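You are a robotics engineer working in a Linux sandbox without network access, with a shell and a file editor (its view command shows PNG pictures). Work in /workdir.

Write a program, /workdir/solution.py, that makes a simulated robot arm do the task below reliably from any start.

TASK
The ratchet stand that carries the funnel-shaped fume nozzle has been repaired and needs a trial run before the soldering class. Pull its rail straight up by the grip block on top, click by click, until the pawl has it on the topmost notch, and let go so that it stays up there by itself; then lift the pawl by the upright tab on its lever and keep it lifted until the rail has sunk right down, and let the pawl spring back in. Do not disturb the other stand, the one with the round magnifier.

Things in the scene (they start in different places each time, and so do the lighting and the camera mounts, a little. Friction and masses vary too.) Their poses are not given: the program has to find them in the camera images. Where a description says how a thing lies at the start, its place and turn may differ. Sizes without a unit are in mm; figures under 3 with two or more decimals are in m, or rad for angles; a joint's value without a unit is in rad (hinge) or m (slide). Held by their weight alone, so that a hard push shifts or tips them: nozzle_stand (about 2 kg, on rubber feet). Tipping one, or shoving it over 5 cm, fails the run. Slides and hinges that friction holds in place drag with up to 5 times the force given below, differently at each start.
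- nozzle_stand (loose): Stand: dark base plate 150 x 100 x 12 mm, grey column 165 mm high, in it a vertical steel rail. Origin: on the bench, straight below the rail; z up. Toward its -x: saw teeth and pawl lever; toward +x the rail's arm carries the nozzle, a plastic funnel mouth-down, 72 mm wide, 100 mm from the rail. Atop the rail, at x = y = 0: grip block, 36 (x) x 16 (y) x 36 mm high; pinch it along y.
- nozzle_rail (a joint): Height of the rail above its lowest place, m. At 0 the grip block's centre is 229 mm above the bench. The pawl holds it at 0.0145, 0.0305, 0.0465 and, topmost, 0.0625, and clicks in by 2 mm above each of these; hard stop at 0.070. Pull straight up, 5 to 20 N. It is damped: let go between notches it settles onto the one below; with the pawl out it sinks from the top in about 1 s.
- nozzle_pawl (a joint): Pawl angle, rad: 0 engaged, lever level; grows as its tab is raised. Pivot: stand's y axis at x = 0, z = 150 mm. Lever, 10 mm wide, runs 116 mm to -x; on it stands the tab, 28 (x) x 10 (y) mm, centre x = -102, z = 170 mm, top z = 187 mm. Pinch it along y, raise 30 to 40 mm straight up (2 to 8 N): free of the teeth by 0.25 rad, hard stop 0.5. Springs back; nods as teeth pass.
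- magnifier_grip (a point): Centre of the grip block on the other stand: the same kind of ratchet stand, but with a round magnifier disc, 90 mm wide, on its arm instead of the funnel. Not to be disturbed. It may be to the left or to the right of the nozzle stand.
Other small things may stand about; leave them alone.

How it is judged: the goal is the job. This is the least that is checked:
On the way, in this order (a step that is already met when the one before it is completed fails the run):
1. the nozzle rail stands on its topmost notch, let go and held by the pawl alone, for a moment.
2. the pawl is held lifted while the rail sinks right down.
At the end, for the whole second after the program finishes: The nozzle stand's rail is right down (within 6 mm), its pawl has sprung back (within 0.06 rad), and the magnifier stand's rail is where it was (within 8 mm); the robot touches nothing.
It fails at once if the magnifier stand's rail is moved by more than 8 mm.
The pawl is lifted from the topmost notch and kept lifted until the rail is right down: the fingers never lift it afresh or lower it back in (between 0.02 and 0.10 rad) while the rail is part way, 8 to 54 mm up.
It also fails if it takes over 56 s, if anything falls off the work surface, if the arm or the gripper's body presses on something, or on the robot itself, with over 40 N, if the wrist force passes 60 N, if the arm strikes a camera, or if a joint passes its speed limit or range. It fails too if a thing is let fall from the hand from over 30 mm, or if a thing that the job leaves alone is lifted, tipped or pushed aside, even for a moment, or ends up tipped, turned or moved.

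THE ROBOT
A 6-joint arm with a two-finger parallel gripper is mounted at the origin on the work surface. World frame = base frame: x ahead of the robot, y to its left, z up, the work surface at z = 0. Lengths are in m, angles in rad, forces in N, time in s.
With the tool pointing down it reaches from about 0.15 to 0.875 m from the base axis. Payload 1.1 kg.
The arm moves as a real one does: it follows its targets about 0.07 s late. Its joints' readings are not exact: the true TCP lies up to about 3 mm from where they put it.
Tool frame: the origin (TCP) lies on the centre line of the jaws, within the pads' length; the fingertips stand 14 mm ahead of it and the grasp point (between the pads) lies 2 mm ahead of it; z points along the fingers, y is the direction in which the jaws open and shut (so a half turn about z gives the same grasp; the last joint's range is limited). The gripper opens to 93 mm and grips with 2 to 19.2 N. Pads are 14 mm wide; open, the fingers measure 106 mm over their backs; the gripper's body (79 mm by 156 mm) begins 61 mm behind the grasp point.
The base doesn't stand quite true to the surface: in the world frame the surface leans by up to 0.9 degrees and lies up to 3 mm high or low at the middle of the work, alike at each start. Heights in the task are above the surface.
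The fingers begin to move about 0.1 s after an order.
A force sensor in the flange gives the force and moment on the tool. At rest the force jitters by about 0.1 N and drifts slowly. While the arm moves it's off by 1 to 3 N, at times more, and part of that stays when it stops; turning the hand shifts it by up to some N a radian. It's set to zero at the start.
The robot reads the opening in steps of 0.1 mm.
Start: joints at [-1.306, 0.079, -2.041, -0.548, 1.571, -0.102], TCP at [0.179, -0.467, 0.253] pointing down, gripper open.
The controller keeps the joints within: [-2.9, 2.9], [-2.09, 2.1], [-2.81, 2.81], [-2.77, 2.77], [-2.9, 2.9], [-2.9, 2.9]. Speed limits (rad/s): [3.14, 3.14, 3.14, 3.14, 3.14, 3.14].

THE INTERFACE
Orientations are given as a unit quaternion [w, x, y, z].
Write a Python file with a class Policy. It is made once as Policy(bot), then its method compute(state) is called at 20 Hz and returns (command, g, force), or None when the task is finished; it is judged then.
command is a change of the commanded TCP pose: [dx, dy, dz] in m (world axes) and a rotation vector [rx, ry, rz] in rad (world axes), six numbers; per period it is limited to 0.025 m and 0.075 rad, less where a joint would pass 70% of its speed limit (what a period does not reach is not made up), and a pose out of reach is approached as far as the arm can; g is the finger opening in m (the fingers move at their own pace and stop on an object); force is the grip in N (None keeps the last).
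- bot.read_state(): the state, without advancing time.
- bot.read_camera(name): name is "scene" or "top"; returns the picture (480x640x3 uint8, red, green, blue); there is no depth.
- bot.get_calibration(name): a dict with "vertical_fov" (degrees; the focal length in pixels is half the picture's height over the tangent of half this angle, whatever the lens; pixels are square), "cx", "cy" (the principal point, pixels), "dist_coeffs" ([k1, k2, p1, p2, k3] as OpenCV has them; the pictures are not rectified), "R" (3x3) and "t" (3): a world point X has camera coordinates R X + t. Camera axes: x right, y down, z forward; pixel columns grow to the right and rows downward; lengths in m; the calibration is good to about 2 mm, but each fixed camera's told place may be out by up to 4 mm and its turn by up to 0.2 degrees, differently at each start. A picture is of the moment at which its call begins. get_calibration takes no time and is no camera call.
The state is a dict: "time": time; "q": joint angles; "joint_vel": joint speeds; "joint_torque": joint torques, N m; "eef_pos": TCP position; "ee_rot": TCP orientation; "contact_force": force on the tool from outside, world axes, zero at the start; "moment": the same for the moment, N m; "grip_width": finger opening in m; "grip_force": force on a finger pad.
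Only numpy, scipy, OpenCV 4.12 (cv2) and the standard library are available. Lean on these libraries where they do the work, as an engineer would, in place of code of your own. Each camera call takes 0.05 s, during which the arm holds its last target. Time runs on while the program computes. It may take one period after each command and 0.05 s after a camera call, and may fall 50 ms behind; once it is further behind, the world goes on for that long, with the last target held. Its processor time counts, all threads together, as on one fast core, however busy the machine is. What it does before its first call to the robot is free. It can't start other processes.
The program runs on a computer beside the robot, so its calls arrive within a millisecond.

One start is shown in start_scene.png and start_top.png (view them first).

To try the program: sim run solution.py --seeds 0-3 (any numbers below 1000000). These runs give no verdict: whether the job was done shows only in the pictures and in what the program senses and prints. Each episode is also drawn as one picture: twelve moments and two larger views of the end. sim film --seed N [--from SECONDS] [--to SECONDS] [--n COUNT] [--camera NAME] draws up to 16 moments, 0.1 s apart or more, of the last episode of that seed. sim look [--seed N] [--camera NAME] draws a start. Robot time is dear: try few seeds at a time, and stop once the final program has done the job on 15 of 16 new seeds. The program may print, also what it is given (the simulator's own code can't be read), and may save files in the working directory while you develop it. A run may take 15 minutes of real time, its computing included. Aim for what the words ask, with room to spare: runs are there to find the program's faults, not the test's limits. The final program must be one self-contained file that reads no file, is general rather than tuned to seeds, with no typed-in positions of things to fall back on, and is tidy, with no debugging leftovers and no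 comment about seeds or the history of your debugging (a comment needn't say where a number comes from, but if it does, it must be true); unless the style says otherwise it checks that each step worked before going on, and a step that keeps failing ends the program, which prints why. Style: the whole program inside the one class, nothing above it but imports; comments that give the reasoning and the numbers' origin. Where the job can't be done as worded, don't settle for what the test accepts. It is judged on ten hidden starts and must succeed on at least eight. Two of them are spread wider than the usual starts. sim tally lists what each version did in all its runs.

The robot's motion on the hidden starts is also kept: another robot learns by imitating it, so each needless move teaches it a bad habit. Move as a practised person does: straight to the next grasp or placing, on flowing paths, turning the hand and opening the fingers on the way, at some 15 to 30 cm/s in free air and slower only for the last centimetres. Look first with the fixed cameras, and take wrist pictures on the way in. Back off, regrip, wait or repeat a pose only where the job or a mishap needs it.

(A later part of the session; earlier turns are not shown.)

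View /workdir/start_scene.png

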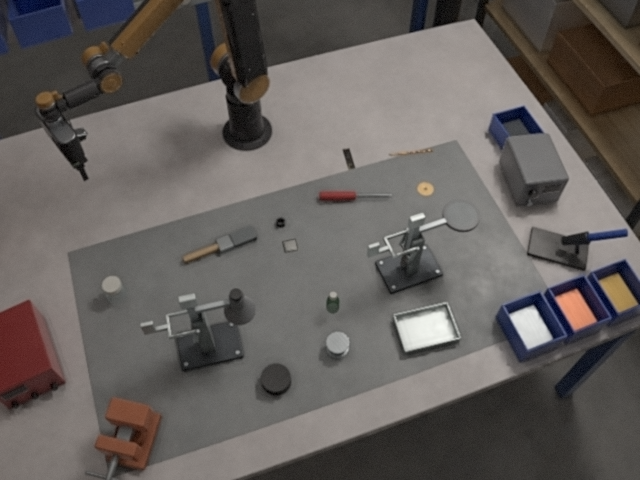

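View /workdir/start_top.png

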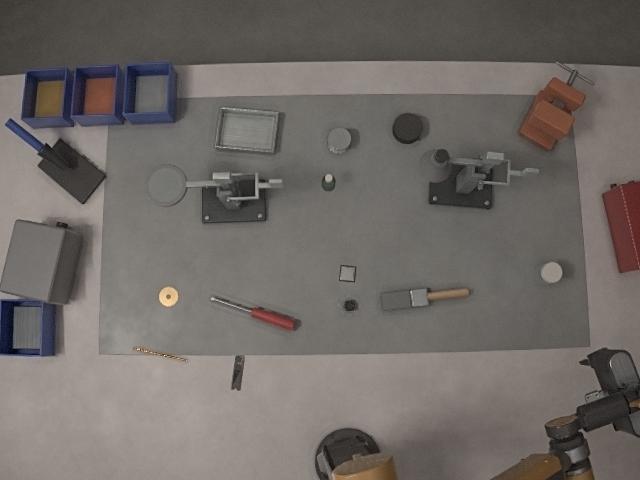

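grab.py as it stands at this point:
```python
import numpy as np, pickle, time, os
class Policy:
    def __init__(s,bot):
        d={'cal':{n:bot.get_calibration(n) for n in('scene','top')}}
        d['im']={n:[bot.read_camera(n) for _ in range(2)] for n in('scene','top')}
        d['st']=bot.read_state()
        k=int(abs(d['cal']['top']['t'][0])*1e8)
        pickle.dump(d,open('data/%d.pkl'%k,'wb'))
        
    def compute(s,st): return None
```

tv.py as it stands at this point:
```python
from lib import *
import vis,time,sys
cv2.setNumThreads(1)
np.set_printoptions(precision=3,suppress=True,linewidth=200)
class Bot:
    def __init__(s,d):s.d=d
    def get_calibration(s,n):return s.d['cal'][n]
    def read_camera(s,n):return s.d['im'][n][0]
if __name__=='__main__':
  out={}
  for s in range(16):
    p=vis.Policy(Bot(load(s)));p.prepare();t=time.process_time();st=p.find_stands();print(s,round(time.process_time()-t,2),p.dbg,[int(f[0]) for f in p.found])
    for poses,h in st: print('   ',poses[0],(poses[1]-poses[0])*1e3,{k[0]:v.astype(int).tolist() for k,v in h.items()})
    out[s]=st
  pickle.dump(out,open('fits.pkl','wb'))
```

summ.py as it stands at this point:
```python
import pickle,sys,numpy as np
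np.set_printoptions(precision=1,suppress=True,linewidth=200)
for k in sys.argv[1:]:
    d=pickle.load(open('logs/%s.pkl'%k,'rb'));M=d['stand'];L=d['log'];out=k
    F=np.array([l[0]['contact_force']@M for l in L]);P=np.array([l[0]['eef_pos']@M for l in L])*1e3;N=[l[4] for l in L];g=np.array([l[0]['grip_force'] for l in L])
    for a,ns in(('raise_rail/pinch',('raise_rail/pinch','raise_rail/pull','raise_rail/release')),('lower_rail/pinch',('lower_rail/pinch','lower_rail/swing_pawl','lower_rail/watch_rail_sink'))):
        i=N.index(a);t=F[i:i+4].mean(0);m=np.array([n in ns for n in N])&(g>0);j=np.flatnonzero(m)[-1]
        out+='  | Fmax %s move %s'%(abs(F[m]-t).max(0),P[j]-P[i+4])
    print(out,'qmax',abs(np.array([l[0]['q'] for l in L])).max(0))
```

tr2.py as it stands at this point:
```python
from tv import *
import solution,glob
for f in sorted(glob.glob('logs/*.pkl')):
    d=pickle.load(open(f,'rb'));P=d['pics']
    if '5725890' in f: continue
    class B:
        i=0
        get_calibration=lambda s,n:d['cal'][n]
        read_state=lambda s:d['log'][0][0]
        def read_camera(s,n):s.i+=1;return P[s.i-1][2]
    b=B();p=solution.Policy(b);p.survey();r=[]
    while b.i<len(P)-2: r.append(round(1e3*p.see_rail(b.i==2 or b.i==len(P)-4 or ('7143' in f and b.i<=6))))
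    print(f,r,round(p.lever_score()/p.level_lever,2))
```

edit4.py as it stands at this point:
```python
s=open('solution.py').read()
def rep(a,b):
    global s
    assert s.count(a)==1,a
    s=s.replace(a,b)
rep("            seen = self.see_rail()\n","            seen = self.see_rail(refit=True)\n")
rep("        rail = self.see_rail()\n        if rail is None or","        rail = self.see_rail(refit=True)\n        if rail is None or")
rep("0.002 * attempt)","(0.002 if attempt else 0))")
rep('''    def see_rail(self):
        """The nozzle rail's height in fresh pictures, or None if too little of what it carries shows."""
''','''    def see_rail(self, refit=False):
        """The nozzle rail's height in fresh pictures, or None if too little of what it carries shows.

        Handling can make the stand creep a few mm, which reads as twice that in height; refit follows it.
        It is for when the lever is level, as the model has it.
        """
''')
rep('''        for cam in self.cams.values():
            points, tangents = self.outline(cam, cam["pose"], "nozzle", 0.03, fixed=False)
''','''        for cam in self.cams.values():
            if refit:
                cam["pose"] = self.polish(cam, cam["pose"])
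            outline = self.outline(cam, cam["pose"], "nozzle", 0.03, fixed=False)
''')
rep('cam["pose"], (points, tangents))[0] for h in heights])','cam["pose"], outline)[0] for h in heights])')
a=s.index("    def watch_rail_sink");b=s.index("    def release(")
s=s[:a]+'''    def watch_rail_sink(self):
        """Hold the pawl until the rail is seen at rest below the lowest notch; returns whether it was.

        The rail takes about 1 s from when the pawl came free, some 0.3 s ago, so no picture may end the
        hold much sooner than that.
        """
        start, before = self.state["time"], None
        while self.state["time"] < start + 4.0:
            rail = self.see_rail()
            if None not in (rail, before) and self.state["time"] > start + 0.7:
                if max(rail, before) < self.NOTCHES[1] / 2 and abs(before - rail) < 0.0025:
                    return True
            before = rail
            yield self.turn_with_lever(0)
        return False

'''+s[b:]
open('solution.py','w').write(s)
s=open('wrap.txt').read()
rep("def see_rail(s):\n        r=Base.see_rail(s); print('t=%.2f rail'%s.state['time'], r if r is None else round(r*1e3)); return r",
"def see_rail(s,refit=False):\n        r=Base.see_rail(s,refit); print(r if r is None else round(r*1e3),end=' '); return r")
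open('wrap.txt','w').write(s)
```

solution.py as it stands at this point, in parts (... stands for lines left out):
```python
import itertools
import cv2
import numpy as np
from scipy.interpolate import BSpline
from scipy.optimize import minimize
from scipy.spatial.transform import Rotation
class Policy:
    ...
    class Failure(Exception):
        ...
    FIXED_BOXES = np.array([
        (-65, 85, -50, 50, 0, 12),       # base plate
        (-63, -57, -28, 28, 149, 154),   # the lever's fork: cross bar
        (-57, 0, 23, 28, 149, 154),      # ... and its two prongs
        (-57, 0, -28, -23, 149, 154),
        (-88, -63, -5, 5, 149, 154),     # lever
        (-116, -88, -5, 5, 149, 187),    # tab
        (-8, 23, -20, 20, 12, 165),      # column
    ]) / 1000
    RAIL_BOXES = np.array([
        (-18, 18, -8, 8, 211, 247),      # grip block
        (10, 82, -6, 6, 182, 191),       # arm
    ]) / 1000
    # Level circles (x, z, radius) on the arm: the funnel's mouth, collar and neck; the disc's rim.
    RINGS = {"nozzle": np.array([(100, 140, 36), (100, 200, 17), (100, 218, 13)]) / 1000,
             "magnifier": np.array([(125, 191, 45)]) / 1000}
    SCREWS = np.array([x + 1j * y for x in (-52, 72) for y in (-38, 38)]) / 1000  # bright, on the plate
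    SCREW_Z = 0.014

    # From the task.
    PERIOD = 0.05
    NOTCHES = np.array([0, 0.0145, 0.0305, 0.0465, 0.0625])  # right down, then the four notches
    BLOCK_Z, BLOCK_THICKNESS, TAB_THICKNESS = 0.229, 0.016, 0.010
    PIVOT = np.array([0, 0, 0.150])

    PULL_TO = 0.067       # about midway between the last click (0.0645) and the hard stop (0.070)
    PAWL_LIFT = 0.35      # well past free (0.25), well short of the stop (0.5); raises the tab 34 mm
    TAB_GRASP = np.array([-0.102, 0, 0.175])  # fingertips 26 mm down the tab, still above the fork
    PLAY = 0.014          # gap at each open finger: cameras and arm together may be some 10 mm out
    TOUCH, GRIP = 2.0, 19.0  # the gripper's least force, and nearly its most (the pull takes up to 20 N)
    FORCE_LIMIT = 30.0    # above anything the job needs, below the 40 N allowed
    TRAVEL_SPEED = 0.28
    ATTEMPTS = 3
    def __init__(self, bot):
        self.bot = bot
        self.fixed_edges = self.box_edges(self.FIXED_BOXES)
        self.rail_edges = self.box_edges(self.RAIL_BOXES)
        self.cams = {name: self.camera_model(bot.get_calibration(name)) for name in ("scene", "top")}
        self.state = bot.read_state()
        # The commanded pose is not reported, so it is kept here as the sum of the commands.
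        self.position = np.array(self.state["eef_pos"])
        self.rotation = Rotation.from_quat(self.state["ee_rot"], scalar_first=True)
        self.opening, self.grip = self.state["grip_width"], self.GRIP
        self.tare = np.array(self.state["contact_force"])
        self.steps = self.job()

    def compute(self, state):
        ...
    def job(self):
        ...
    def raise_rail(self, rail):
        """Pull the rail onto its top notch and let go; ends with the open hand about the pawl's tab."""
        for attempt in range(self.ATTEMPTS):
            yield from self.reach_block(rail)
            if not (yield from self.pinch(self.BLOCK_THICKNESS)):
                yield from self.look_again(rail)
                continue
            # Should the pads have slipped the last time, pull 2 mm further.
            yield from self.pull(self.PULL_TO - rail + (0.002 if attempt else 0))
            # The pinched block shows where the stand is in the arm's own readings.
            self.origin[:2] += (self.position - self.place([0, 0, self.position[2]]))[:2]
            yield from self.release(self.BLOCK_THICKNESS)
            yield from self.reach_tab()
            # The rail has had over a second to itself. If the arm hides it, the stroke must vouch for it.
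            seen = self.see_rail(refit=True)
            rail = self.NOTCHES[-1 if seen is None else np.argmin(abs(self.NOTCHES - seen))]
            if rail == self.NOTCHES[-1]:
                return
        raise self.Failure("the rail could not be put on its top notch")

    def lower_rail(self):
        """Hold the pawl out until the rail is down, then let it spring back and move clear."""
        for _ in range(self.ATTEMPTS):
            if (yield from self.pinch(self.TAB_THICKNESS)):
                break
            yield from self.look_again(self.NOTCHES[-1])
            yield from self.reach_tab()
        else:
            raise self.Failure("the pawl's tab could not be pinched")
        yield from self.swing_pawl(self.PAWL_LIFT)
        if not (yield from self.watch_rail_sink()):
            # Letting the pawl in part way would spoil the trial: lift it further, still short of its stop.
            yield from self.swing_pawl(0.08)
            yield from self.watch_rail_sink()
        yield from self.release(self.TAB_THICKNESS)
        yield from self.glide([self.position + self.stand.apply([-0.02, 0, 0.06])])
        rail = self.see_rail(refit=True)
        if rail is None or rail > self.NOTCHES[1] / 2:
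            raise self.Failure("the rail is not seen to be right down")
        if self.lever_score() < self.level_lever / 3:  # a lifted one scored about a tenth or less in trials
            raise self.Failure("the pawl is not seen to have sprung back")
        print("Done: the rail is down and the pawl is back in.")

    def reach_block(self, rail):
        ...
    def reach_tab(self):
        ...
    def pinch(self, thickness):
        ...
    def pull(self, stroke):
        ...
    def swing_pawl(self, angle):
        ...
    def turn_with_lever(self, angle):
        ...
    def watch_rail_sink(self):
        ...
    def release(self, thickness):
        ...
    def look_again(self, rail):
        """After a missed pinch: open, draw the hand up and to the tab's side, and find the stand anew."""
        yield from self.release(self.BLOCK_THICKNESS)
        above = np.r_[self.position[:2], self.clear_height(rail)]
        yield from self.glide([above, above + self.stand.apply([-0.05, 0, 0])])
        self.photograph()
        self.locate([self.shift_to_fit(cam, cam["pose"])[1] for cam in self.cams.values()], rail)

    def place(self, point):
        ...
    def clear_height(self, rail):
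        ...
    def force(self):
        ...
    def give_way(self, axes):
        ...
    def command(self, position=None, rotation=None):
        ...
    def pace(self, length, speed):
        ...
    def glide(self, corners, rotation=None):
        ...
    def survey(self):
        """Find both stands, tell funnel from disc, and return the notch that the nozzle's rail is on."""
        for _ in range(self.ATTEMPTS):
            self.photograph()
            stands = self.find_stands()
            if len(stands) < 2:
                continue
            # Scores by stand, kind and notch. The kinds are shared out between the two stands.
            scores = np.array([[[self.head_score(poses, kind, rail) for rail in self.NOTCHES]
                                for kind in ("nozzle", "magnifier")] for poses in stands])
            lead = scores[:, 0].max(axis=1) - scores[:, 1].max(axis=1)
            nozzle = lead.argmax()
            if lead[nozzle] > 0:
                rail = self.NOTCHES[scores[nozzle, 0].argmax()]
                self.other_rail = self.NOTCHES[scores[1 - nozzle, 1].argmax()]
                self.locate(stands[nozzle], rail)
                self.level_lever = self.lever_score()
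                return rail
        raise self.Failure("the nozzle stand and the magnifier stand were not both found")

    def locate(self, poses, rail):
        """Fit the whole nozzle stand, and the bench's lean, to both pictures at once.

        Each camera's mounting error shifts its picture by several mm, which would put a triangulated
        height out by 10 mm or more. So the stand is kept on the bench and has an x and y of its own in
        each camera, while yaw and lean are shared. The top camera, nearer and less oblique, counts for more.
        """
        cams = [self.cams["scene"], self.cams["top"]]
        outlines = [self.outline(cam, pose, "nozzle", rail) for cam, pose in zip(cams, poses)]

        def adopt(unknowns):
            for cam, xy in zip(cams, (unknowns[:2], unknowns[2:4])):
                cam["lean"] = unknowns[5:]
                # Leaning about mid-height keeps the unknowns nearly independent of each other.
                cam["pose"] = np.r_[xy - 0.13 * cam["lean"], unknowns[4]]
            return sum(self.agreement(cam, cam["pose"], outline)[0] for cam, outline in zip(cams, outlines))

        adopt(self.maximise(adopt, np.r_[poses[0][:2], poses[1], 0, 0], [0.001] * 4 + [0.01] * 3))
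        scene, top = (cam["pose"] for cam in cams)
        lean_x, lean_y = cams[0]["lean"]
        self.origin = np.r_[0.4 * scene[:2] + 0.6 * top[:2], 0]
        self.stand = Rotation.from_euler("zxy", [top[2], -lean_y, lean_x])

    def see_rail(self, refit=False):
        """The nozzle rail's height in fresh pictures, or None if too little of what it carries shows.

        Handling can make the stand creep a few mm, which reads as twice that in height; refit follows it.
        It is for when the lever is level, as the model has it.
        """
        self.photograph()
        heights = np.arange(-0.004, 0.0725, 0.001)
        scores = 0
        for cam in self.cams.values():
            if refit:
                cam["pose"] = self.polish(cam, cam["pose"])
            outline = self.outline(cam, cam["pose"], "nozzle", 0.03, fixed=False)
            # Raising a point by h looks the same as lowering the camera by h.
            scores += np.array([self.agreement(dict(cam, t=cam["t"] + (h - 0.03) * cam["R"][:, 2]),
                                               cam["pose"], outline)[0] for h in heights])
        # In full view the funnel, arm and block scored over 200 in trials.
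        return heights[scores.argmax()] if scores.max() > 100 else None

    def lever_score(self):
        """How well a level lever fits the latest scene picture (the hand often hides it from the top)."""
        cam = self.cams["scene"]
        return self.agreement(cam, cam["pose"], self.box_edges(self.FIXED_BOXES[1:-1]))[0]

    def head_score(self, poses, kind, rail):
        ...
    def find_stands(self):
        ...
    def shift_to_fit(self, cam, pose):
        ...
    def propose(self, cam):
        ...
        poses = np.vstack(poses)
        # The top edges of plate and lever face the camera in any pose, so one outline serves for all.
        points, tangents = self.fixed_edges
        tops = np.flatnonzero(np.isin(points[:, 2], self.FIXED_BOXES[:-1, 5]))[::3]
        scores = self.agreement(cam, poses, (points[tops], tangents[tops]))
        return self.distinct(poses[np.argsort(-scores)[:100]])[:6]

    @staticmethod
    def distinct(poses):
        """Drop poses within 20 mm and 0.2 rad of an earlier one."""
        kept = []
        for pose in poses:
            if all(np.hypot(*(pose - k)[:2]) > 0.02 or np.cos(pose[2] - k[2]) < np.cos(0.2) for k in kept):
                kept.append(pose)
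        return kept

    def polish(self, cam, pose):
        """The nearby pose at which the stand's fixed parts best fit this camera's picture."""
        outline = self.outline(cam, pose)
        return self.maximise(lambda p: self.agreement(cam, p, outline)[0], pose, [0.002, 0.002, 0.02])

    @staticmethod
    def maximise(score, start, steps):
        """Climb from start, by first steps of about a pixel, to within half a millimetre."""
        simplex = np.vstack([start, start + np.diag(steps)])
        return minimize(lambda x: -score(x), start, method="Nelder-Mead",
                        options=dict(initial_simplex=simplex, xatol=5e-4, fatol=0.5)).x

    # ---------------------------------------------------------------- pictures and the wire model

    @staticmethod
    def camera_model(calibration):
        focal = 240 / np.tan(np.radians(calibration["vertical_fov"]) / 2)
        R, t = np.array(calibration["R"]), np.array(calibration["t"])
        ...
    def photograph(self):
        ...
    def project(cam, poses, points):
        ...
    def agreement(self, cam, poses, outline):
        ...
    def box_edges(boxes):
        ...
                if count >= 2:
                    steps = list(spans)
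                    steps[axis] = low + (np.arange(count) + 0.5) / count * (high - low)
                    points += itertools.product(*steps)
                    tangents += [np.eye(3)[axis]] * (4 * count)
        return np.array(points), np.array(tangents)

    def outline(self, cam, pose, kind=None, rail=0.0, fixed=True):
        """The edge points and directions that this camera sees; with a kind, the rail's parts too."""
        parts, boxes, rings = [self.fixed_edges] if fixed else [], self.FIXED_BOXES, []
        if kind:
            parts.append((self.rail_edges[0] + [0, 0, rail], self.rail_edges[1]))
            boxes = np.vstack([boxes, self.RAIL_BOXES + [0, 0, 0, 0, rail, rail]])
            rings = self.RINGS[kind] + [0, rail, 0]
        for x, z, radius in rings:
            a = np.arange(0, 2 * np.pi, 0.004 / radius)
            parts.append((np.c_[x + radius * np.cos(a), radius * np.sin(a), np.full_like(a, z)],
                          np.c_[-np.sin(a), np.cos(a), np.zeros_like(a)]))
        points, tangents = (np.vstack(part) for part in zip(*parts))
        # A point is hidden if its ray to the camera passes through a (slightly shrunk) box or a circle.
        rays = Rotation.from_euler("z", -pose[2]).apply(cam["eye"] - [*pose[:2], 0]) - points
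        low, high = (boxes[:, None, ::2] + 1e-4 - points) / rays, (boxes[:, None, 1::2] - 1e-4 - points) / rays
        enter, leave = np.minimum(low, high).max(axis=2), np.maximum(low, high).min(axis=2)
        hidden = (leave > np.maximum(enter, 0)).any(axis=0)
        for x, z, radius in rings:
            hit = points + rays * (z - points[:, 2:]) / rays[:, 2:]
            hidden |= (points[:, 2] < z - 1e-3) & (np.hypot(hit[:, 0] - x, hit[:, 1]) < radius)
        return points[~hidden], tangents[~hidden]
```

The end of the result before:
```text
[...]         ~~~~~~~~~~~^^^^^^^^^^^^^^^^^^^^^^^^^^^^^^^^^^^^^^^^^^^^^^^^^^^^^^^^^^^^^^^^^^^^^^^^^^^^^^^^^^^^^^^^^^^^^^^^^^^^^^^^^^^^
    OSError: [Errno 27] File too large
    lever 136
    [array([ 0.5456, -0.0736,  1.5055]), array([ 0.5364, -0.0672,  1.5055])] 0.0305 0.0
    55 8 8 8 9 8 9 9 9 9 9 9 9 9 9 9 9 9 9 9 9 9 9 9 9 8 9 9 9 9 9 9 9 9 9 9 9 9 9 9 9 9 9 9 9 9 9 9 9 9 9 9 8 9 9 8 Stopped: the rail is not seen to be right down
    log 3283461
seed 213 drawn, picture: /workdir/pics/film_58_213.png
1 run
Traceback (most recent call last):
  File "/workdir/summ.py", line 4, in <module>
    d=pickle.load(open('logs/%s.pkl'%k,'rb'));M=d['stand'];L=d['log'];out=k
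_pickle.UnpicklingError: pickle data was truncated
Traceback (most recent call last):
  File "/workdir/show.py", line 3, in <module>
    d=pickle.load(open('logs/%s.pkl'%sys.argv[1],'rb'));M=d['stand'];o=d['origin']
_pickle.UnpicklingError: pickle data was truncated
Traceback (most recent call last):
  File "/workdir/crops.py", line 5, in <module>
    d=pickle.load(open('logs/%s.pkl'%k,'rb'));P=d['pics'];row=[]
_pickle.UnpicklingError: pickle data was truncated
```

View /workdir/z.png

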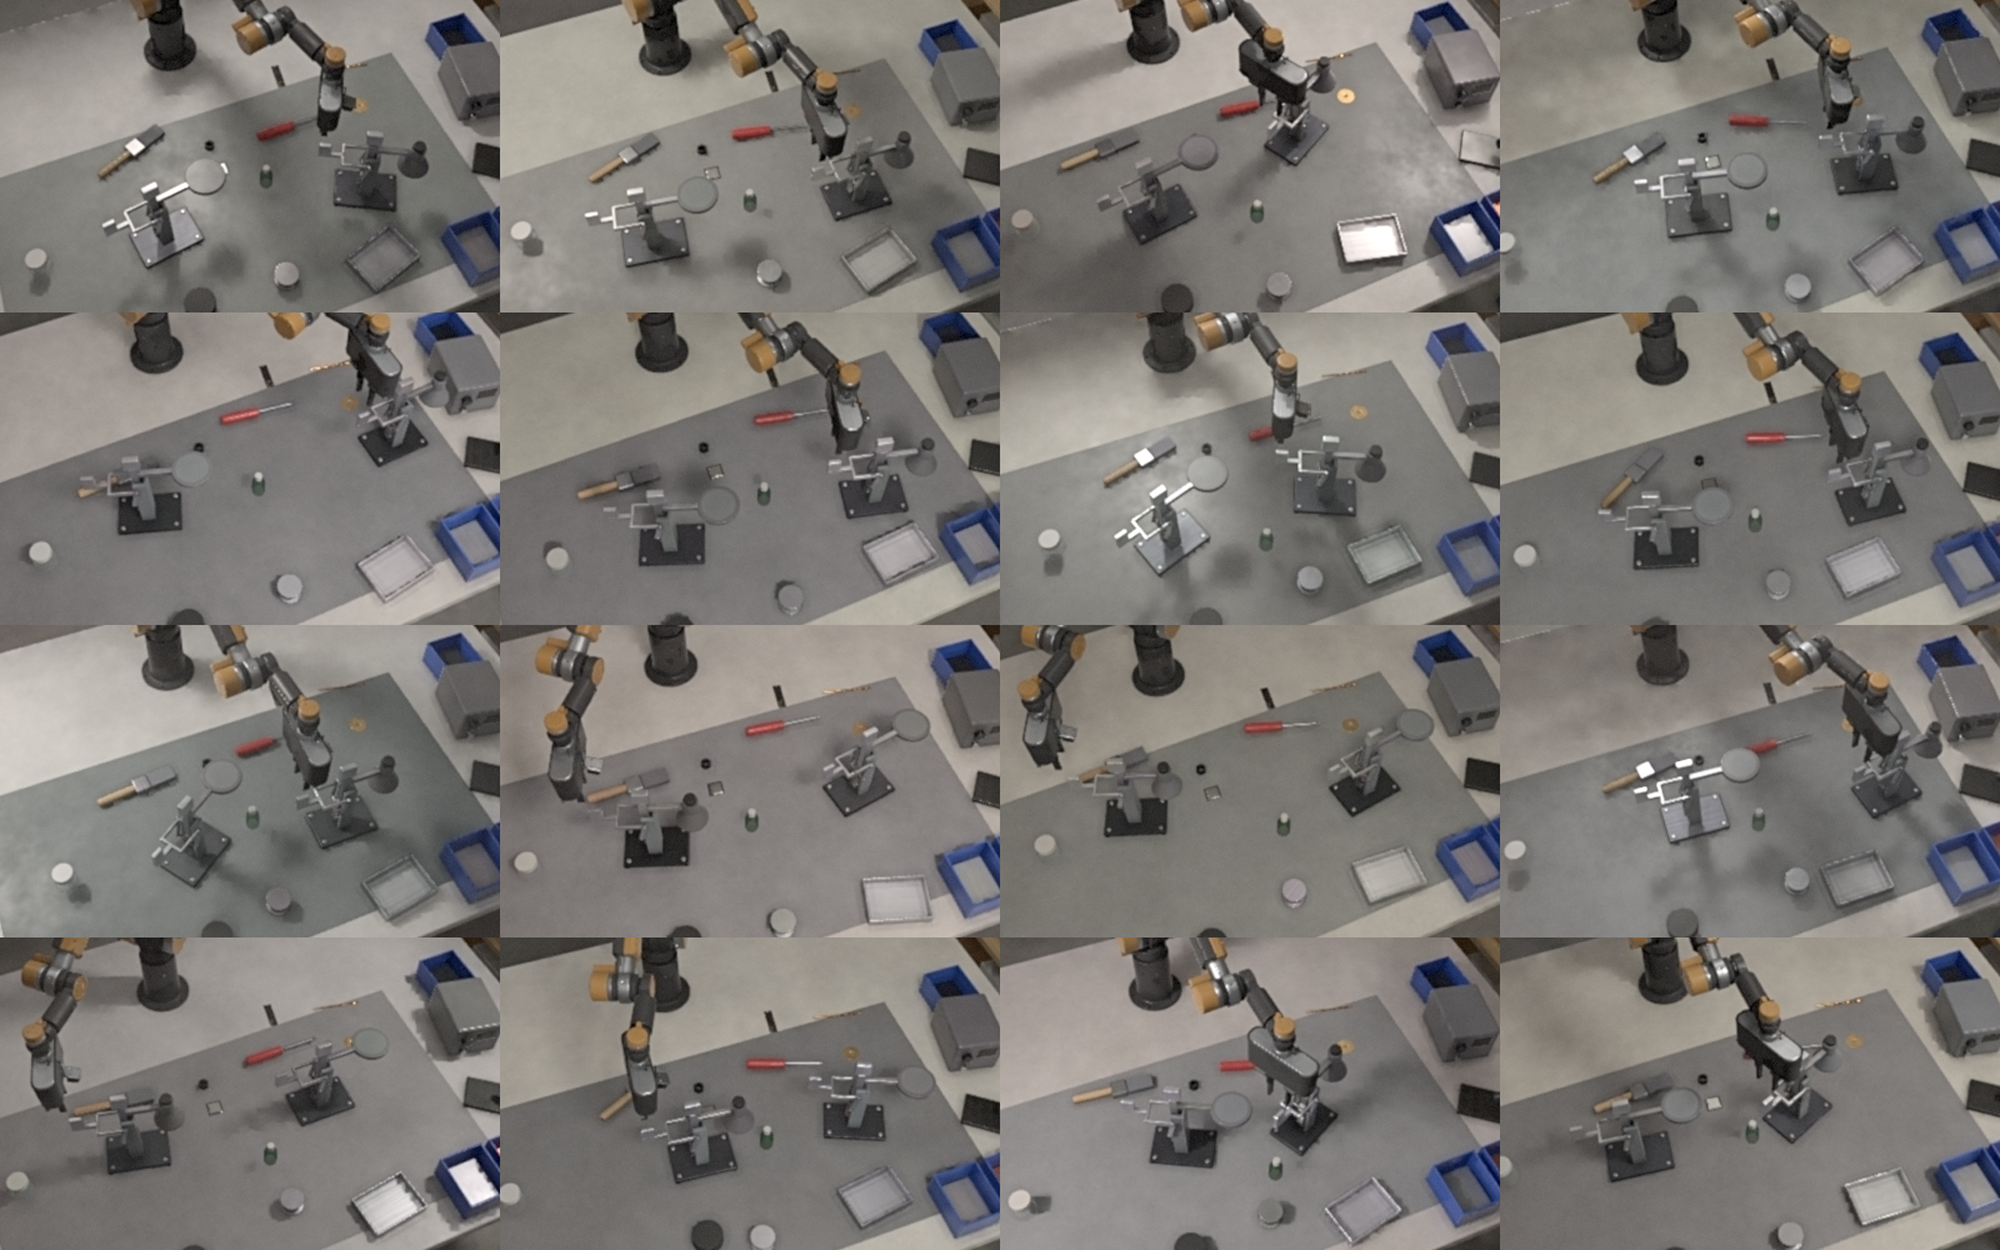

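```bash
cd /workdir; rm logs/3283461.pkl; sim run grab.py --seeds 213 | head -1; cp data/3283461.pkl D/213.pkl
cat > t213.py <<'E'
from tv import *
import solution,proto
Bot.read_state=lambda s:s.d['st']
d=load(213);p=solution.Policy(Bot(d));p.photograph();S=p.find_stands();rows=[]
for poses in S: print(poses,[[int(p.head_score(poses,k,h)) for h in p.NOTCHES] for k in p.RINGS])
poses=min(S,key=lambda q:q[0][1])
for h in p.NOTCHES[:3]:
    p.locate(poses,h);print(h,[c['pose'] for c in p.cams.values()],p.cams['top']['lean'],[p.agreement(c,c['pose'],p.outline(c,c['pose'],'nozzle',h)) for c in p.cams.values()])
for c in p.cams.values(): c['lean']=np.zeros(2)
c=p.cams['scene'];o=p.outline(c,poses[0]);print(p.agreement(c,poses[0]+np.arange(-8,9)[:,None]*[.001,0,0],o).round())
rows.append(np.hstack([proto.draw(d,n,q,'f',14.5,S=7) for n,q in zip(p.cams,poses)]))
cv2.imwrite('z.png',np.vstack(rows))
E
python3 t213.py
```

View /workdir/z.png

```text
seed 213: ran (1.5 s)
[array([0.573, 0.309, 1.184]), array([0.567, 0.317, 1.167])] [[139, 78, 33, 24, 26], [204, 108, 60, 31, 24]]
[array([ 0.547, -0.074,  1.495]), array([ 0.538, -0.068,  1.52 ])] [[89, 138, 218, 163, 49], [36, 58, 137, 77, 13]]
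0.0 [array([ 0.545, -0.073,  1.474]), array([ 0.535, -0.067,  1.474])] [ 0.034 -0.011] [array([353.844], dtype=float32), array([558.71], dtype=float32)]
0.0145 [array([ 0.545, -0.073,  1.49 ]), array([ 0.536, -0.067,  1.49 ])] [ 0.019 -0.007] [array([464.816], dtype=float32), array([558.486], dtype=float32)]
0.0305 [array([ 0.546, -0.074,  1.505]), array([ 0.536, -0.067,  1.505])] [ 0.01  -0.002] [array([376.128], dtype=float32), array([514.444], dtype=float32)]
[230. 240. 242. 245. 255. 276. 305. 330. 342. 333. 314. 294. 278. 260. 236. 206. 175.]
```

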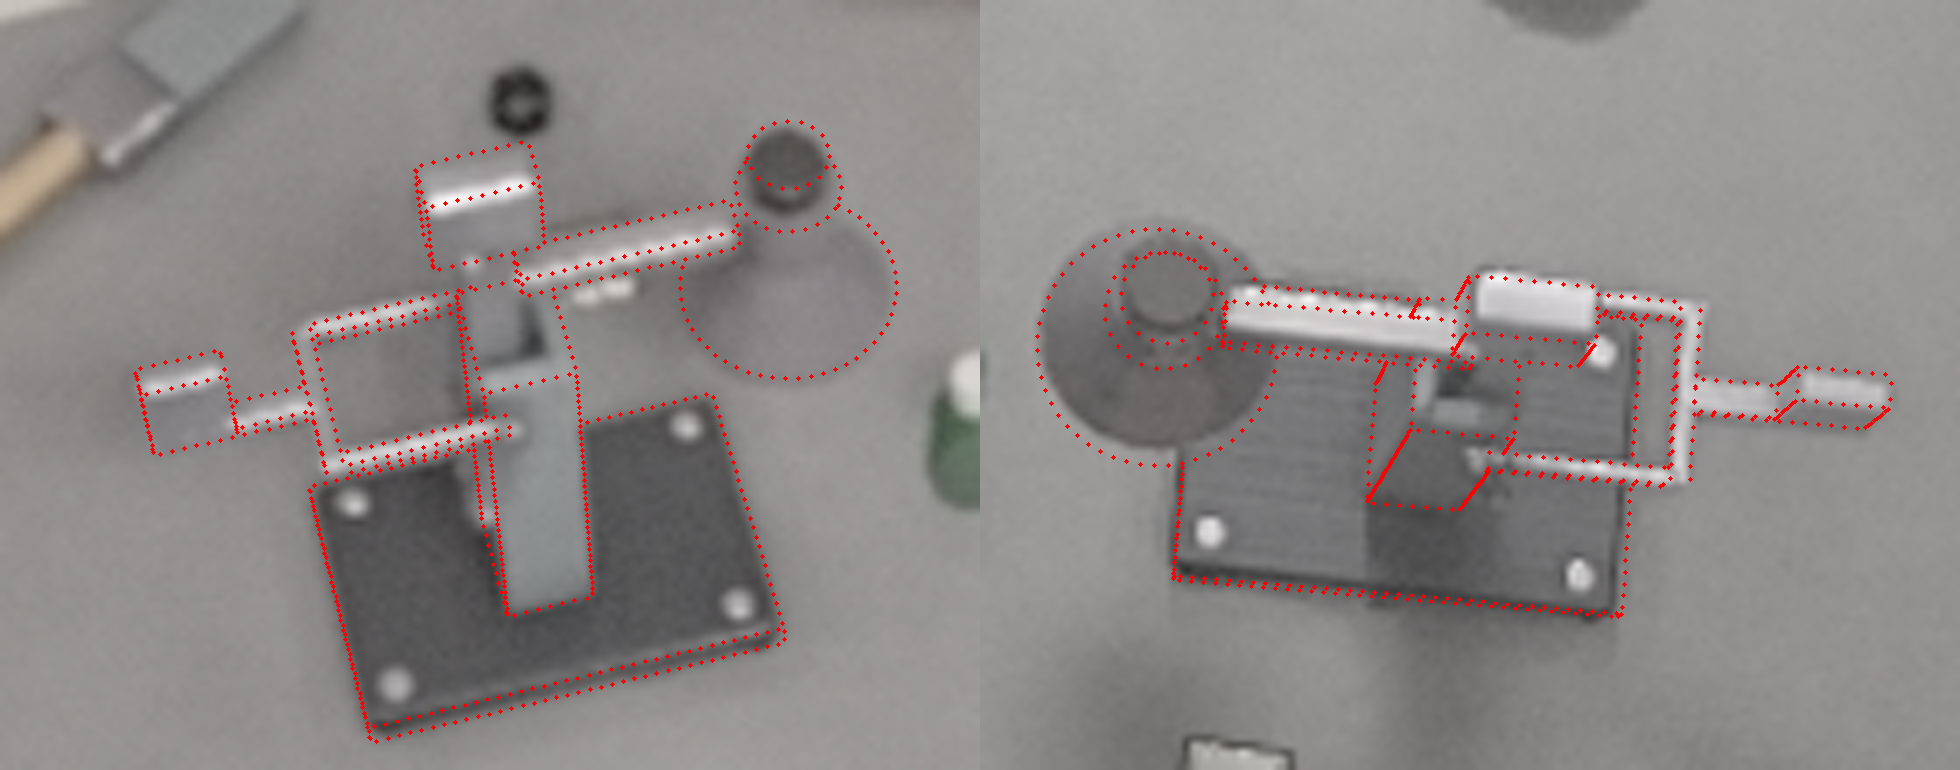

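```bash
cd /workdir; cp solution.py prev.py; cat > edit6.py <<'E'
s=open('solution.py').read()
def rep(a,b):
    global s
    assert s.count(a)==1,a
    s=s.replace(a,b)
rep("    SCREW_Z = 0.014\n","    SCREW_Z, SCREW_RADIUS = 0.014, 0.005\n")
rep('''        self.fixed_edges = self.box_edges(self.FIXED_BOXES)
''','''        screws = [self.circle(p.real, p.imag, self.SCREW_Z, self.SCREW_RADIUS, 0.002) for p in self.SCREWS]
        self.fixed_edges = [np.vstack(part) for part in zip(self.box_edges(self.FIXED_BOXES), *screws)]
''')
rep('''        for x, z, radius in rings:
            a = np.arange(0, 2 * np.pi, 0.004 / radius)
            parts.append((np.c_[x + radius * np.cos(a), radius * np.sin(a), np.full_like(a, z)],
                          np.c_[-np.sin(a), np.cos(a), np.zeros_like(a)]))
''','''        parts += [self.circle(x, 0, z, radius, 0.004) for x, z, radius in rings]
''')
rep('''    def outline(self''','''    @staticmethod
    def circle(x, y, z, radius, spacing):
        """Points round a level circle, and its directions there."""
        a = np.linspace(0, 2 * np.pi, round(2 * np.pi * radius / spacing), endpoint=False)
        return (np.c_[x + radius * np.cos(a), y + radius * np.sin(a), np.full_like(a, z)],
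                np.c_[-np.sin(a), np.cos(a), np.zeros_like(a)])

    def outline(self''')
rep('''            # The rail has had over a second to itself. If the arm hides it, the stroke must vouch for it.
            seen = self.see_rail(refit=True)
            rail = self.NOTCHES[-1 if seen is None else np.argmin(abs(self.NOTCHES - seen))]
''','''            self.photograph()  # the rail has had over a second to itself by now
            rail = self.fit_notch()
''')
rep('''        rail = self.see_rail(refit=True)
        if rail is None or rail > self.NOTCHES[1] / 2:
''','''        self.photograph()
        if self.fit_notch() != 0:
''')
rep('''        self.locate([self.shift_to_fit(cam, cam["pose"])[1] for cam in self.cams.values()], rail)
''','''        for cam in self.cams.values():
            cam["pose"] = self.shift_to_fit(cam, cam["pose"])[1]
        self.fit_notch()
        self.locate()
''')
rep('''                rail = self.NOTCHES[scores[nozzle, 0].argmax()]
''','')
rep('''                self.locate(stands[nozzle], rail)
''','''                for cam, pose in zip(self.cams.values(), stands[nozzle]):
                    cam["pose"] = pose
                rail = self.fit_notch()
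                self.locate()
''')
a=s.index("    def locate(");b=s.index("    def lever_score")
s=s[:a]+'''    def fit_notch(self):
        """Fit the whole nozzle stand to the latest pictures; returns the notch that its rail is on.

        Each camera's mounting error shifts its picture by several mm, which would put a triangulated
        height out by 10 mm or more. So the stand is kept on the bench and has an x and y of its own in
        each camera, while its yaw and the bench's lean are shared. Seen from above, a few mm sideways look
        like a whole notch, and handling makes the stand creep that much: every notch gets a fit of its own.
        """
        cams = list(self.cams.values())
        middle = 0.13  # leaning about mid-height keeps the unknowns nearly independent of each other

        def posed(unknowns):
            yaw, lean = unknowns[4], unknowns[5:]
            return [dict(cam, lean=lean, pose=np.r_[xy - middle * lean, yaw])
                    for cam, xy in zip(cams, (unknowns[:2], unknowns[2:4]))]

        def fit(rail):
            outlines = [self.outline(cam, cam["pose"], "nozzle", rail) for cam in cams]

            def score(unknowns):
                return sum(self.agreement(cam, cam["pose"], outline)[0]
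                           for cam, outline in zip(posed(unknowns), outlines))

            best = self.maximise(score, start, [0.001] * 4 + [0.01] * 3)
            return score(best), rail, best

        start = np.concatenate([cam["pose"][:2] + middle * cam["lean"] for cam in cams]
                               + [cams[0]["pose"][2:], cams[0]["lean"]])
        _, rail, best = max(map(fit, self.NOTCHES), key=lambda result: result[0])
        self.cams = dict(zip(self.cams, posed(best)))
        return rail

    def locate(self):
        """Merge the cameras' poses into one frame; the top one, nearer and less oblique, counts for more."""
        scene, top = self.cams["scene"], self.cams["top"]
        self.origin = np.r_[0.4 * scene["pose"][:2] + 0.6 * top["pose"][:2], 0]
        self.stand = Rotation.from_euler("zxy", [top["pose"][2], -top["lean"][1], top["lean"][0]])

    def see_rail(self):
        """The moving rail's height in fresh pictures, or None if too little of what it carries shows."""
        self.photograph()
        heights = np.arange(-0.004, 0.0725, 0.001)
        scores = 0
        for cam in self.cams.values():
            outline = self.outline(cam, cam["pose"], "nozzle", 0.03, fixed=False)
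            # Raising a point by h looks the same as lowering the camera by h.
            scores += np.array([self.agreement(dict(cam, t=cam["t"] + (h - 0.03) * cam["R"][:, 2]),
                                               cam["pose"], outline)[0] for h in heights])
        # In full view the funnel, arm and block scored over 200 in trials.
        return heights[scores.argmax()] if scores.max() > 100 else None

'''+s[b:]
open('solution.py','w').write(s)
E
python3 edit6.py; mv data data0; mkdir data; sed -i 's/range(2)/range(1)/' grab.py; sim run grab.py --seeds 300-315 | tail -1; i=300; for f in data/*.pkl; do cp $f D/$i.pkl; i=$((i+1)); done
cat > tn.py <<'E'
from tv import *
import glob,os
src=open('solution.py').read().replace("max(map(fit, self.NOTCHES), key","max(self.keep(list(map(fit, self.NOTCHES))), key")
ns={};exec(src,ns)
class P(ns['Policy']):
    def keep(s,r):
        v=sorted(x[0] for x in r);s.margin=int(v[-1]-v[-2]);return r
Bot.read_state=lambda s:s.d['st']
if __name__=='__main__':
  for s in sorted(int(os.path.basename(f)[:-4]) for f in glob.glob('D/*.pkl')):
    p=P(Bot(load(s)));t=time.process_time();r=p.survey();t=time.process_time()-t
    print(s,'%.2fs'%t,r,p.margin,p.other_rail,p.cams['top']['pose'],p.cams['top']['lean']*1e3,round(p.see_rail()*1e3))
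  for f in sorted(glob.glob('logs/*.pkl')):
    d=pickle.load(open(f,'rb'));Q=d['pics']
    if '5725890' in f: continue
    class B:
        i=0
        get_calibration=lambda s,n:d['cal'][n]
        read_state=lambda s:d['log'][0][0]
        def read_camera(s,n):s.i+=1;return Q[s.i-1][2]
    b=B();p=P(b);p.survey();r=[]
    while b.i<len(Q)-2:
        if b.i==2 or b.i==len(Q)-4 or ('7143' in f and b.i<=6): p.photograph();r.append('[%g m%d]'%(p.fit_notch(),p.margin))
        else: r.append(round(1e3*p.see_rail()))
    print(f,*r,round(p.lever_score()/p.level_lever,2))
E
OMP_NUM_THREADS=1 python3 tn.py
```

```text
16 run
0 0.25s 0.0145 187 0.0 [0.61  0.276 1.002] [ 8.316 -3.218] 14
1 0.26s 0.0145 140 0.0 [ 0.546 -0.102  2.154] [ 9.778 -9.183] 14
2 0.28s 0.0145 159 0.0 [0.551 0.249 1.198] [ 6.346 -7.11 ] 15
3 0.24s 0.0145 103 0.0 [ 0.42  -0.148  1.495] [ 8.358 -4.73 ] 14
4 0.29s 0.0145 181 0.0 [0.585 0.221 1.296] [ 7.929 -4.982] 14
5 0.27s 0.0145 141 0.0 [ 0.482 -0.195  1.136] [ 5.607 -8.202] 14
6 0.25s 0.0145 190 0.0 [0.524 0.365 1.577] [ 5.57  -2.226] 14
7 0.26s 0.0145 165 0.0 [ 0.559 -0.204  1.144] [ 5.272 -6.221] 14
8 0.23s 0.0145 146 0.0 [0.476 0.24  1.586] [ 9.415 -5.902] 15
9 0.26s 0.0145 205 0.0 [ 0.634 -0.199  1.356] [ 6.387 -8.069] 14
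10 0.22s 0.0145 163 0.0 [0.533 0.178 0.903] [ 7.506 -2.333] 14
11 0.27s 0.0145 146 0.0 [0.393 0.384 1.375] [ 8.839 -4.95 ] 14
12 0.29s 0.0145 189 0.0 [ 0.584 -0.264  0.949] [  0.856 -11.529] 14
13 0.27s 0.0145 125 0.0 [ 0.503 -0.232  1.385] [ 5.838 -6.22 ] 14
14 0.27s 0.0145 103 0.0 [ 0.675 -0.097  2.335] [ 8.865 -6.276] 14
15 0.25s 0.0145 104 0.0 [0.498 0.293 0.947] [ 9.507 -9.745] 13
213 0.26s 0.0145 116 0.0 [ 0.537 -0.067  1.49 ] [15.414 -7.168] 14
300 0.26s 0.0145 141 0.0 [0.451 0.283 1.079] [ 9.293 -6.147] 14
301 0.27s 0.0145 103 0.0 [ 0.556 -0.087  2.041] [  7.974 -11.059] 16
302 0.27s 0.0145 121 0.0 [0.412 0.322 1.975] [ 4.799 -3.926] 14
303 0.25s 0.0145 150 0.0 [ 0.623 -0.24   1.534] [ 9.279 -4.044] 15
304 0.26s 0.0145 151 0.0 [0.557 0.309 1.193] [ 7.234 -6.434] 14
305 0.26s 0.0145 110 0.0 [ 0.53  -0.077  1.745] [11.188 -2.053] 15
306 0.26s 0.0145 175 0.0 [ 0.602 -0.149  1.866] [ 7.728 -5.999] 14
307 0.26s 0.0145 168 0.0 [ 0.616 -0.172  1.543] [ 7.806 -4.34 ] 14
308 0.24s 0.0145 164 0.0 [ 0.414 -0.309  1.284] [ 9.287 -7.701] 15
309 0.27s 0.0145 152 0.0 [0.571 0.401 1.527] [ 8.69  -3.592] 15
310 0.25s 0.0145 161 0.0 [0.473 0.417 2.284] [ 7.701 -5.187] 14
311 0.26s 0.0145 122 0.0 [ 0.492 -0.076  2.233] [ 6.338 -6.666] 14
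312 0.25s 0.0145 123 0.0 [0.436 0.245 1.515] [ 9.411 -4.027] 13
313 0.24s 0.0145 154 0.0 [0.551 0.338 1.509] [ 5.593 -2.264] 14
314 0.27s 0.0145 184 0.0 [ 0.647 -0.189  0.925] [ 1.339 -7.319] 13
315 0.27s 0.0145 171 0.0 [0.596 0.255 1.813] [ 5.777 -9.208] 15
logs/4267365.pkl [0.0625 m158] 36 26 16 6 0 0 [0 m180] 0.92
logs/4553795.pkl [0.0625 m119] 28 17 4 1 1 [0 m140] 0.5
logs/5067253.pkl [0.0625 m137] 38 29 21 12 3 0 0 [0 m131] 0.96
logs/6030883.pkl [0.0625 m177] 52 48 45 41 38 35 32 28 25 21 18 14 10 7 3 -1 -1 [0 m120] 0.94
logs/7143216.pkl [0.0145 m107] [0.0465 m104] [0.0625 m141] 33 24 14 4 0 0 [0 m115] 1.09
logs/7258855.pkl [0.0625 m108] 32 22 11 1 -1 -1 [0 m69] 0.57
logs/8131638.pkl [0.0625 m162] 35 25 14 4 -1 -1 [0 m125] 0.81
```

```bash
cd /workdir; sed -i 's/def see_rail(s,refit=False)/def see_rail(s)/; s/Base.see_rail(s,refit)/Base.see_rail(s)/' wrap.txt; (cat solution.py wrap.txt; printf '    def fit_notch(s):\n        r=Base.fit_notch(s); print("notch",r); return r\nINJECT=[0,0,0]\n') > dev.py; sim run dev.py --seeds 213; python3 summ.py 3283461; sim run solution.py --seeds 400-403 | grep -v -e drawn -e printed
```

```text
seed 213: ran (12.82 s, 0.62 s of it while the program computed)
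  peaks (forces smoothed over 0.04 s; joint_speed as a share of its limit): {'wrist_N': 12.91, 'joint_speed': 0.28}
  printed:
    notch 0.0145
    lever 131
    [array([ 0.5459, -0.0735,  1.4889]), array([ 0.5369, -0.0667,  1.4889])] 0.0145 0.0
    notch 0.0625
    22 10 -1 -1 -1 -1 notch 0.0
    lever 138
    Done: the rail is down and the pawl is back in.
    log 3283461
seed 213 drawn, picture: /workdir/pics/film_76_213.png
1 run
3283461  | Fmax [ 2.   4.4 13.4] move [ 0.  -0.6 54.9]  | Fmax [2.9 4.4 5.2] move [14.8  1.5 32.8] qmax [1.3 0.4 2.  0.6 1.9 1.4]
seed 400: ran (12.67 s, 0.57 s of it while the program computed)
  peaks (forces smoothed over 0.04 s; joint_speed as a share of its limit): {'wrist_N': 10.66, 'joint_speed': 0.2}
    Done: the rail is down and the pawl is back in.
seed 401: ran (13.9 s, 0.6 s of it while the program computed)
  peaks (forces smoothed over 0.04 s; joint_speed as a share of its limit): {'wrist_N': 12.86, 'joint_speed': 0.29}
    Done: the rail is down and the pawl is back in.
seed 402: ran (12.44 s, 0.59 s of it while the program computed)
  peaks (forces smoothed over 0.04 s; joint_speed as a share of its limit): {'wrist_N': 13.25, 'joint_speed': 0.21}
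    Done: the rail is down and the pawl is back in.
seed 403: ran (12.75 s, 0.55 s of it while the program computed)
  peaks (forces smoothed over 0.04 s; joint_speed as a share of its limit): {'wrist_N': 12.42, 'joint_speed': 0.3}
    Done: the rail is down and the pawl is back in.
4 run
```

```bash
cd /workdir; for r in 404-407 408-411 412-415; do sim run solution.py --seeds $r | grep -v -e drawn -e printed; done; sim tally | tail -3
python3 -c "
import cv2,glob,numpy as np
I=[cv2.imread(glob.glob('pics/film_*_%d.png'%s)[0])[675:,600:][110:360,100:500] for s in range(400,416)]
cv2.imwrite('z.png',cv2.resize(np.vstack([np.hstack(I[r*4:r*4+4]) for r in range(4)]),None,fx=1.25,fy=1.25,interpolation=cv2.INTER_CUBIC))"; python3 -m pyflakes solution.py 2>&1 | head; grep -n -i -e seed -e debug -e "print(" solution.py; sed -n '/def survey/,/def fit_notch/p' solution.py
```

View /workdir/z.png

```text
seed 404: ran (13.62 s, 0.62 s of it while the program computed)
  peaks (forces smoothed over 0.04 s; joint_speed as a share of its limit): {'wrist_N': 11.41, 'joint_speed': 0.37}
    Done: the rail is down and the pawl is back in.
seed 405: ran (12.49 s, 0.64 s of it while the program computed)
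  peaks (forces smoothed over 0.04 s; joint_speed as a share of its limit): {'wrist_N': 13.09, 'joint_speed': 0.2}
    Done: the rail is down and the pawl is back in.
seed 406: ran (13.93 s, 0.68 s of it while the program computed)
  peaks (forces smoothed over 0.04 s; joint_speed as a share of its limit): {'wrist_N': 12.48, 'joint_speed': 0.3}
    Done: the rail is down and the pawl is back in.
seed 407: ran (13.79 s, 0.64 s of it while the program computed)
  peaks (forces smoothed over 0.04 s; joint_speed as a share of its limit): {'wrist_N': 12.9, 'joint_speed': 0.29}
    Done: the rail is down and the pawl is back in.
4 run
seed 408: ran (13.88 s, 0.63 s of it while the program computed)
  peaks (forces smoothed over 0.04 s; joint_speed as a share of its limit): {'wrist_N': 12.37, 'joint_speed': 0.37}
    Done: the rail is down and the pawl is back in.
seed 409: ran (13.24 s, 0.54 s of it while the program computed)
  peaks (forces smoothed over 0.04 s; joint_speed as a share of its limit): {'wrist_N': 11.78, 'joint_speed': 0.22}
    Done: the rail is down and the pawl is back in.
seed 410: ran (15.01 s, 0.66 s of it while the program computed)
  peaks (forces smoothed over 0.04 s; joint_speed as a share of its limit): {'wrist_N': 11.9, 'joint_speed': 0.29}
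    Done: the rail is down and the pawl is back in.
seed 411: ran (12.62 s, 0.68 s of it while the program computed)
  peaks (forces smoothed over 0.04 s; joint_speed as a share of its limit): {'wrist_N': 12.01, 'joint_speed': 0.21}
    Done: the rail is down and the pawl is back in.
4 run
seed 412: ran (13.71 s, 0.66 s of it while the program computed)
  peaks (forces smoothed over 0.04 s; joint_speed as a share of its limit): {'wrist_N': 11.62, 'joint_speed': 0.33}
    Done: the rail is down and the pawl is back in.
seed 413: ran (13.41 s, 0.66 s of it while the program computed)
  peaks (forces smoothed over 0.04 s; joint_speed as a share of its limit): {'wrist_N': 12.14, 'joint_speed': 0.43}
    Done: the rail is down and the pawl is back in.
seed 414: ran (14.32 s, 0.67 s of it while the program computed)
  peaks (forces smoothed over 0.04 s; joint_speed as a share of its limit): {'wrist_N': 9.98, 'joint_speed': 0.28}
    Done: the rail is down and the pawl is back in.
seed 415: ran (14.27 s, 0.62 s of it while the program computed)
  peaks (forces smoothed over 0.04 s; joint_speed as a share of its limit): {'wrist_N': 11.42, 'joint_speed': 0.35}
    Done: the rail is down and the pawl is back in.
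4 run
version 12, grab.py: 16 runs, on seeds 300-315; peak wrist force 0 N, highest fall 0 mm, largest shift of a thing to be left alone 0 mm
version 13, dev.py: 1 runs, on seeds 213; peak wrist force 13 N, highest fall 0 mm, largest shift of a thing to be left alone 0 mm
version 14, solution.py as it stands: 16 runs, on seeds 400-415; peak wrist force 13 N, highest fall 0 mm, largest shift of a thing to be left alone 0 mm
79:            print(f"Stopped: {why}")
129:        print("Done: the rail is down and the pawl is back in.")
    def survey(self):
        """Find both stands, tell funnel from disc, and return the notch that the nozzle's rail is on."""
        for _ in range(self.ATTEMPTS):
            self.photograph()
            stands = self.find_stands()
            if len(stands) < 2:
                continue
            # Scores by stand, kind and notch. The kinds are shared out between the two stands.
            scores = np.array([[[self.head_score(poses, kind, rail) for rail in self.NOTCHES]
                                for kind in ("nozzle", "magnifier")] for poses in stands])
            lead = scores[:, 0].max(axis=1) - scores[:, 1].max(axis=1)
            nozzle = lead.argmax()
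            if lead[nozzle] > 0:
                self.other_rail = self.NOTCHES[scores[1 - nozzle, 1].argmax()]
                for cam, pose in zip(self.cams.values(), stands[nozzle]):
                    cam["pose"] = pose
                rail = self.fit_notch()
                self.locate()
                self.level_lever = self.lever_score()
                return rail
        raise self.Failure("the nozzle stand and the magnifier stand were not both found")

    def fit_notch(self):
```

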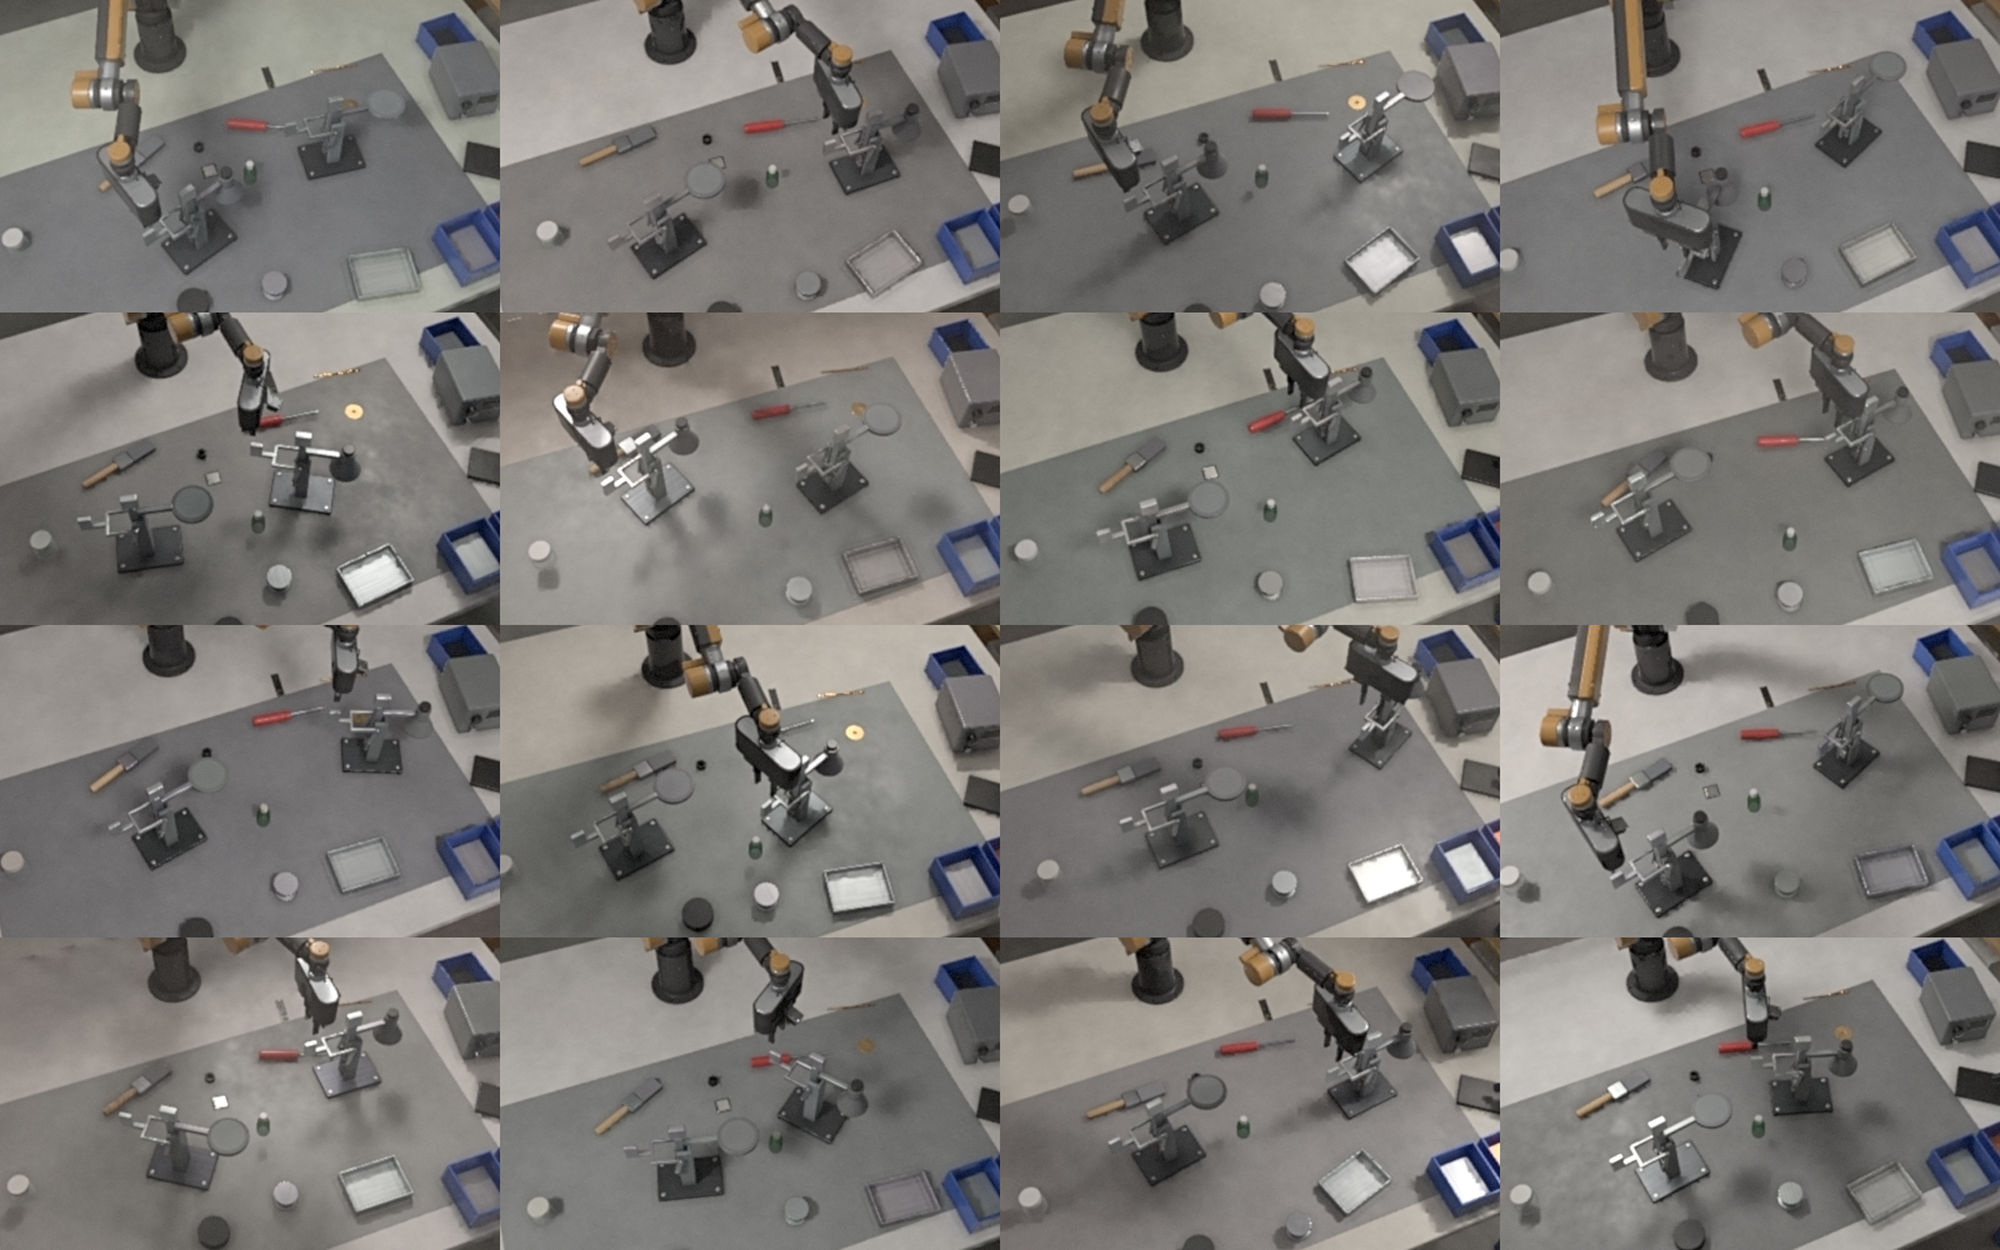

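```bash
cd /workdir; cat > tla.py <<'E'
from tv import *
import solution
d=pickle.load(open('logs/7143216.pkl','rb'));Q=d['pics']
class B:
    i=0
    get_calibration=lambda s,n:d['cal'][n]
    read_state=lambda s:d['log'][0][0]
    def read_camera(s,n):s.i+=1;return Q[s.i-1][2]
p=solution.Policy(B());r=p.survey();o=p.origin.copy();p.origin+=[.03,0,0]
print(len(list(p.look_again(r))),'commands; origin error mm',(p.origin-o)*1e3)
E
python3 tla.py; sim tally | tail -1
```

```text
23 commands; origin error mm [ 0.006 -0.018  0.   ]
version 14, solution.py as it stands: 16 runs, on seeds 400-415; peak wrist force 13 N, highest fall 0 mm, largest shift of a thing to be left alone 0 mm
```

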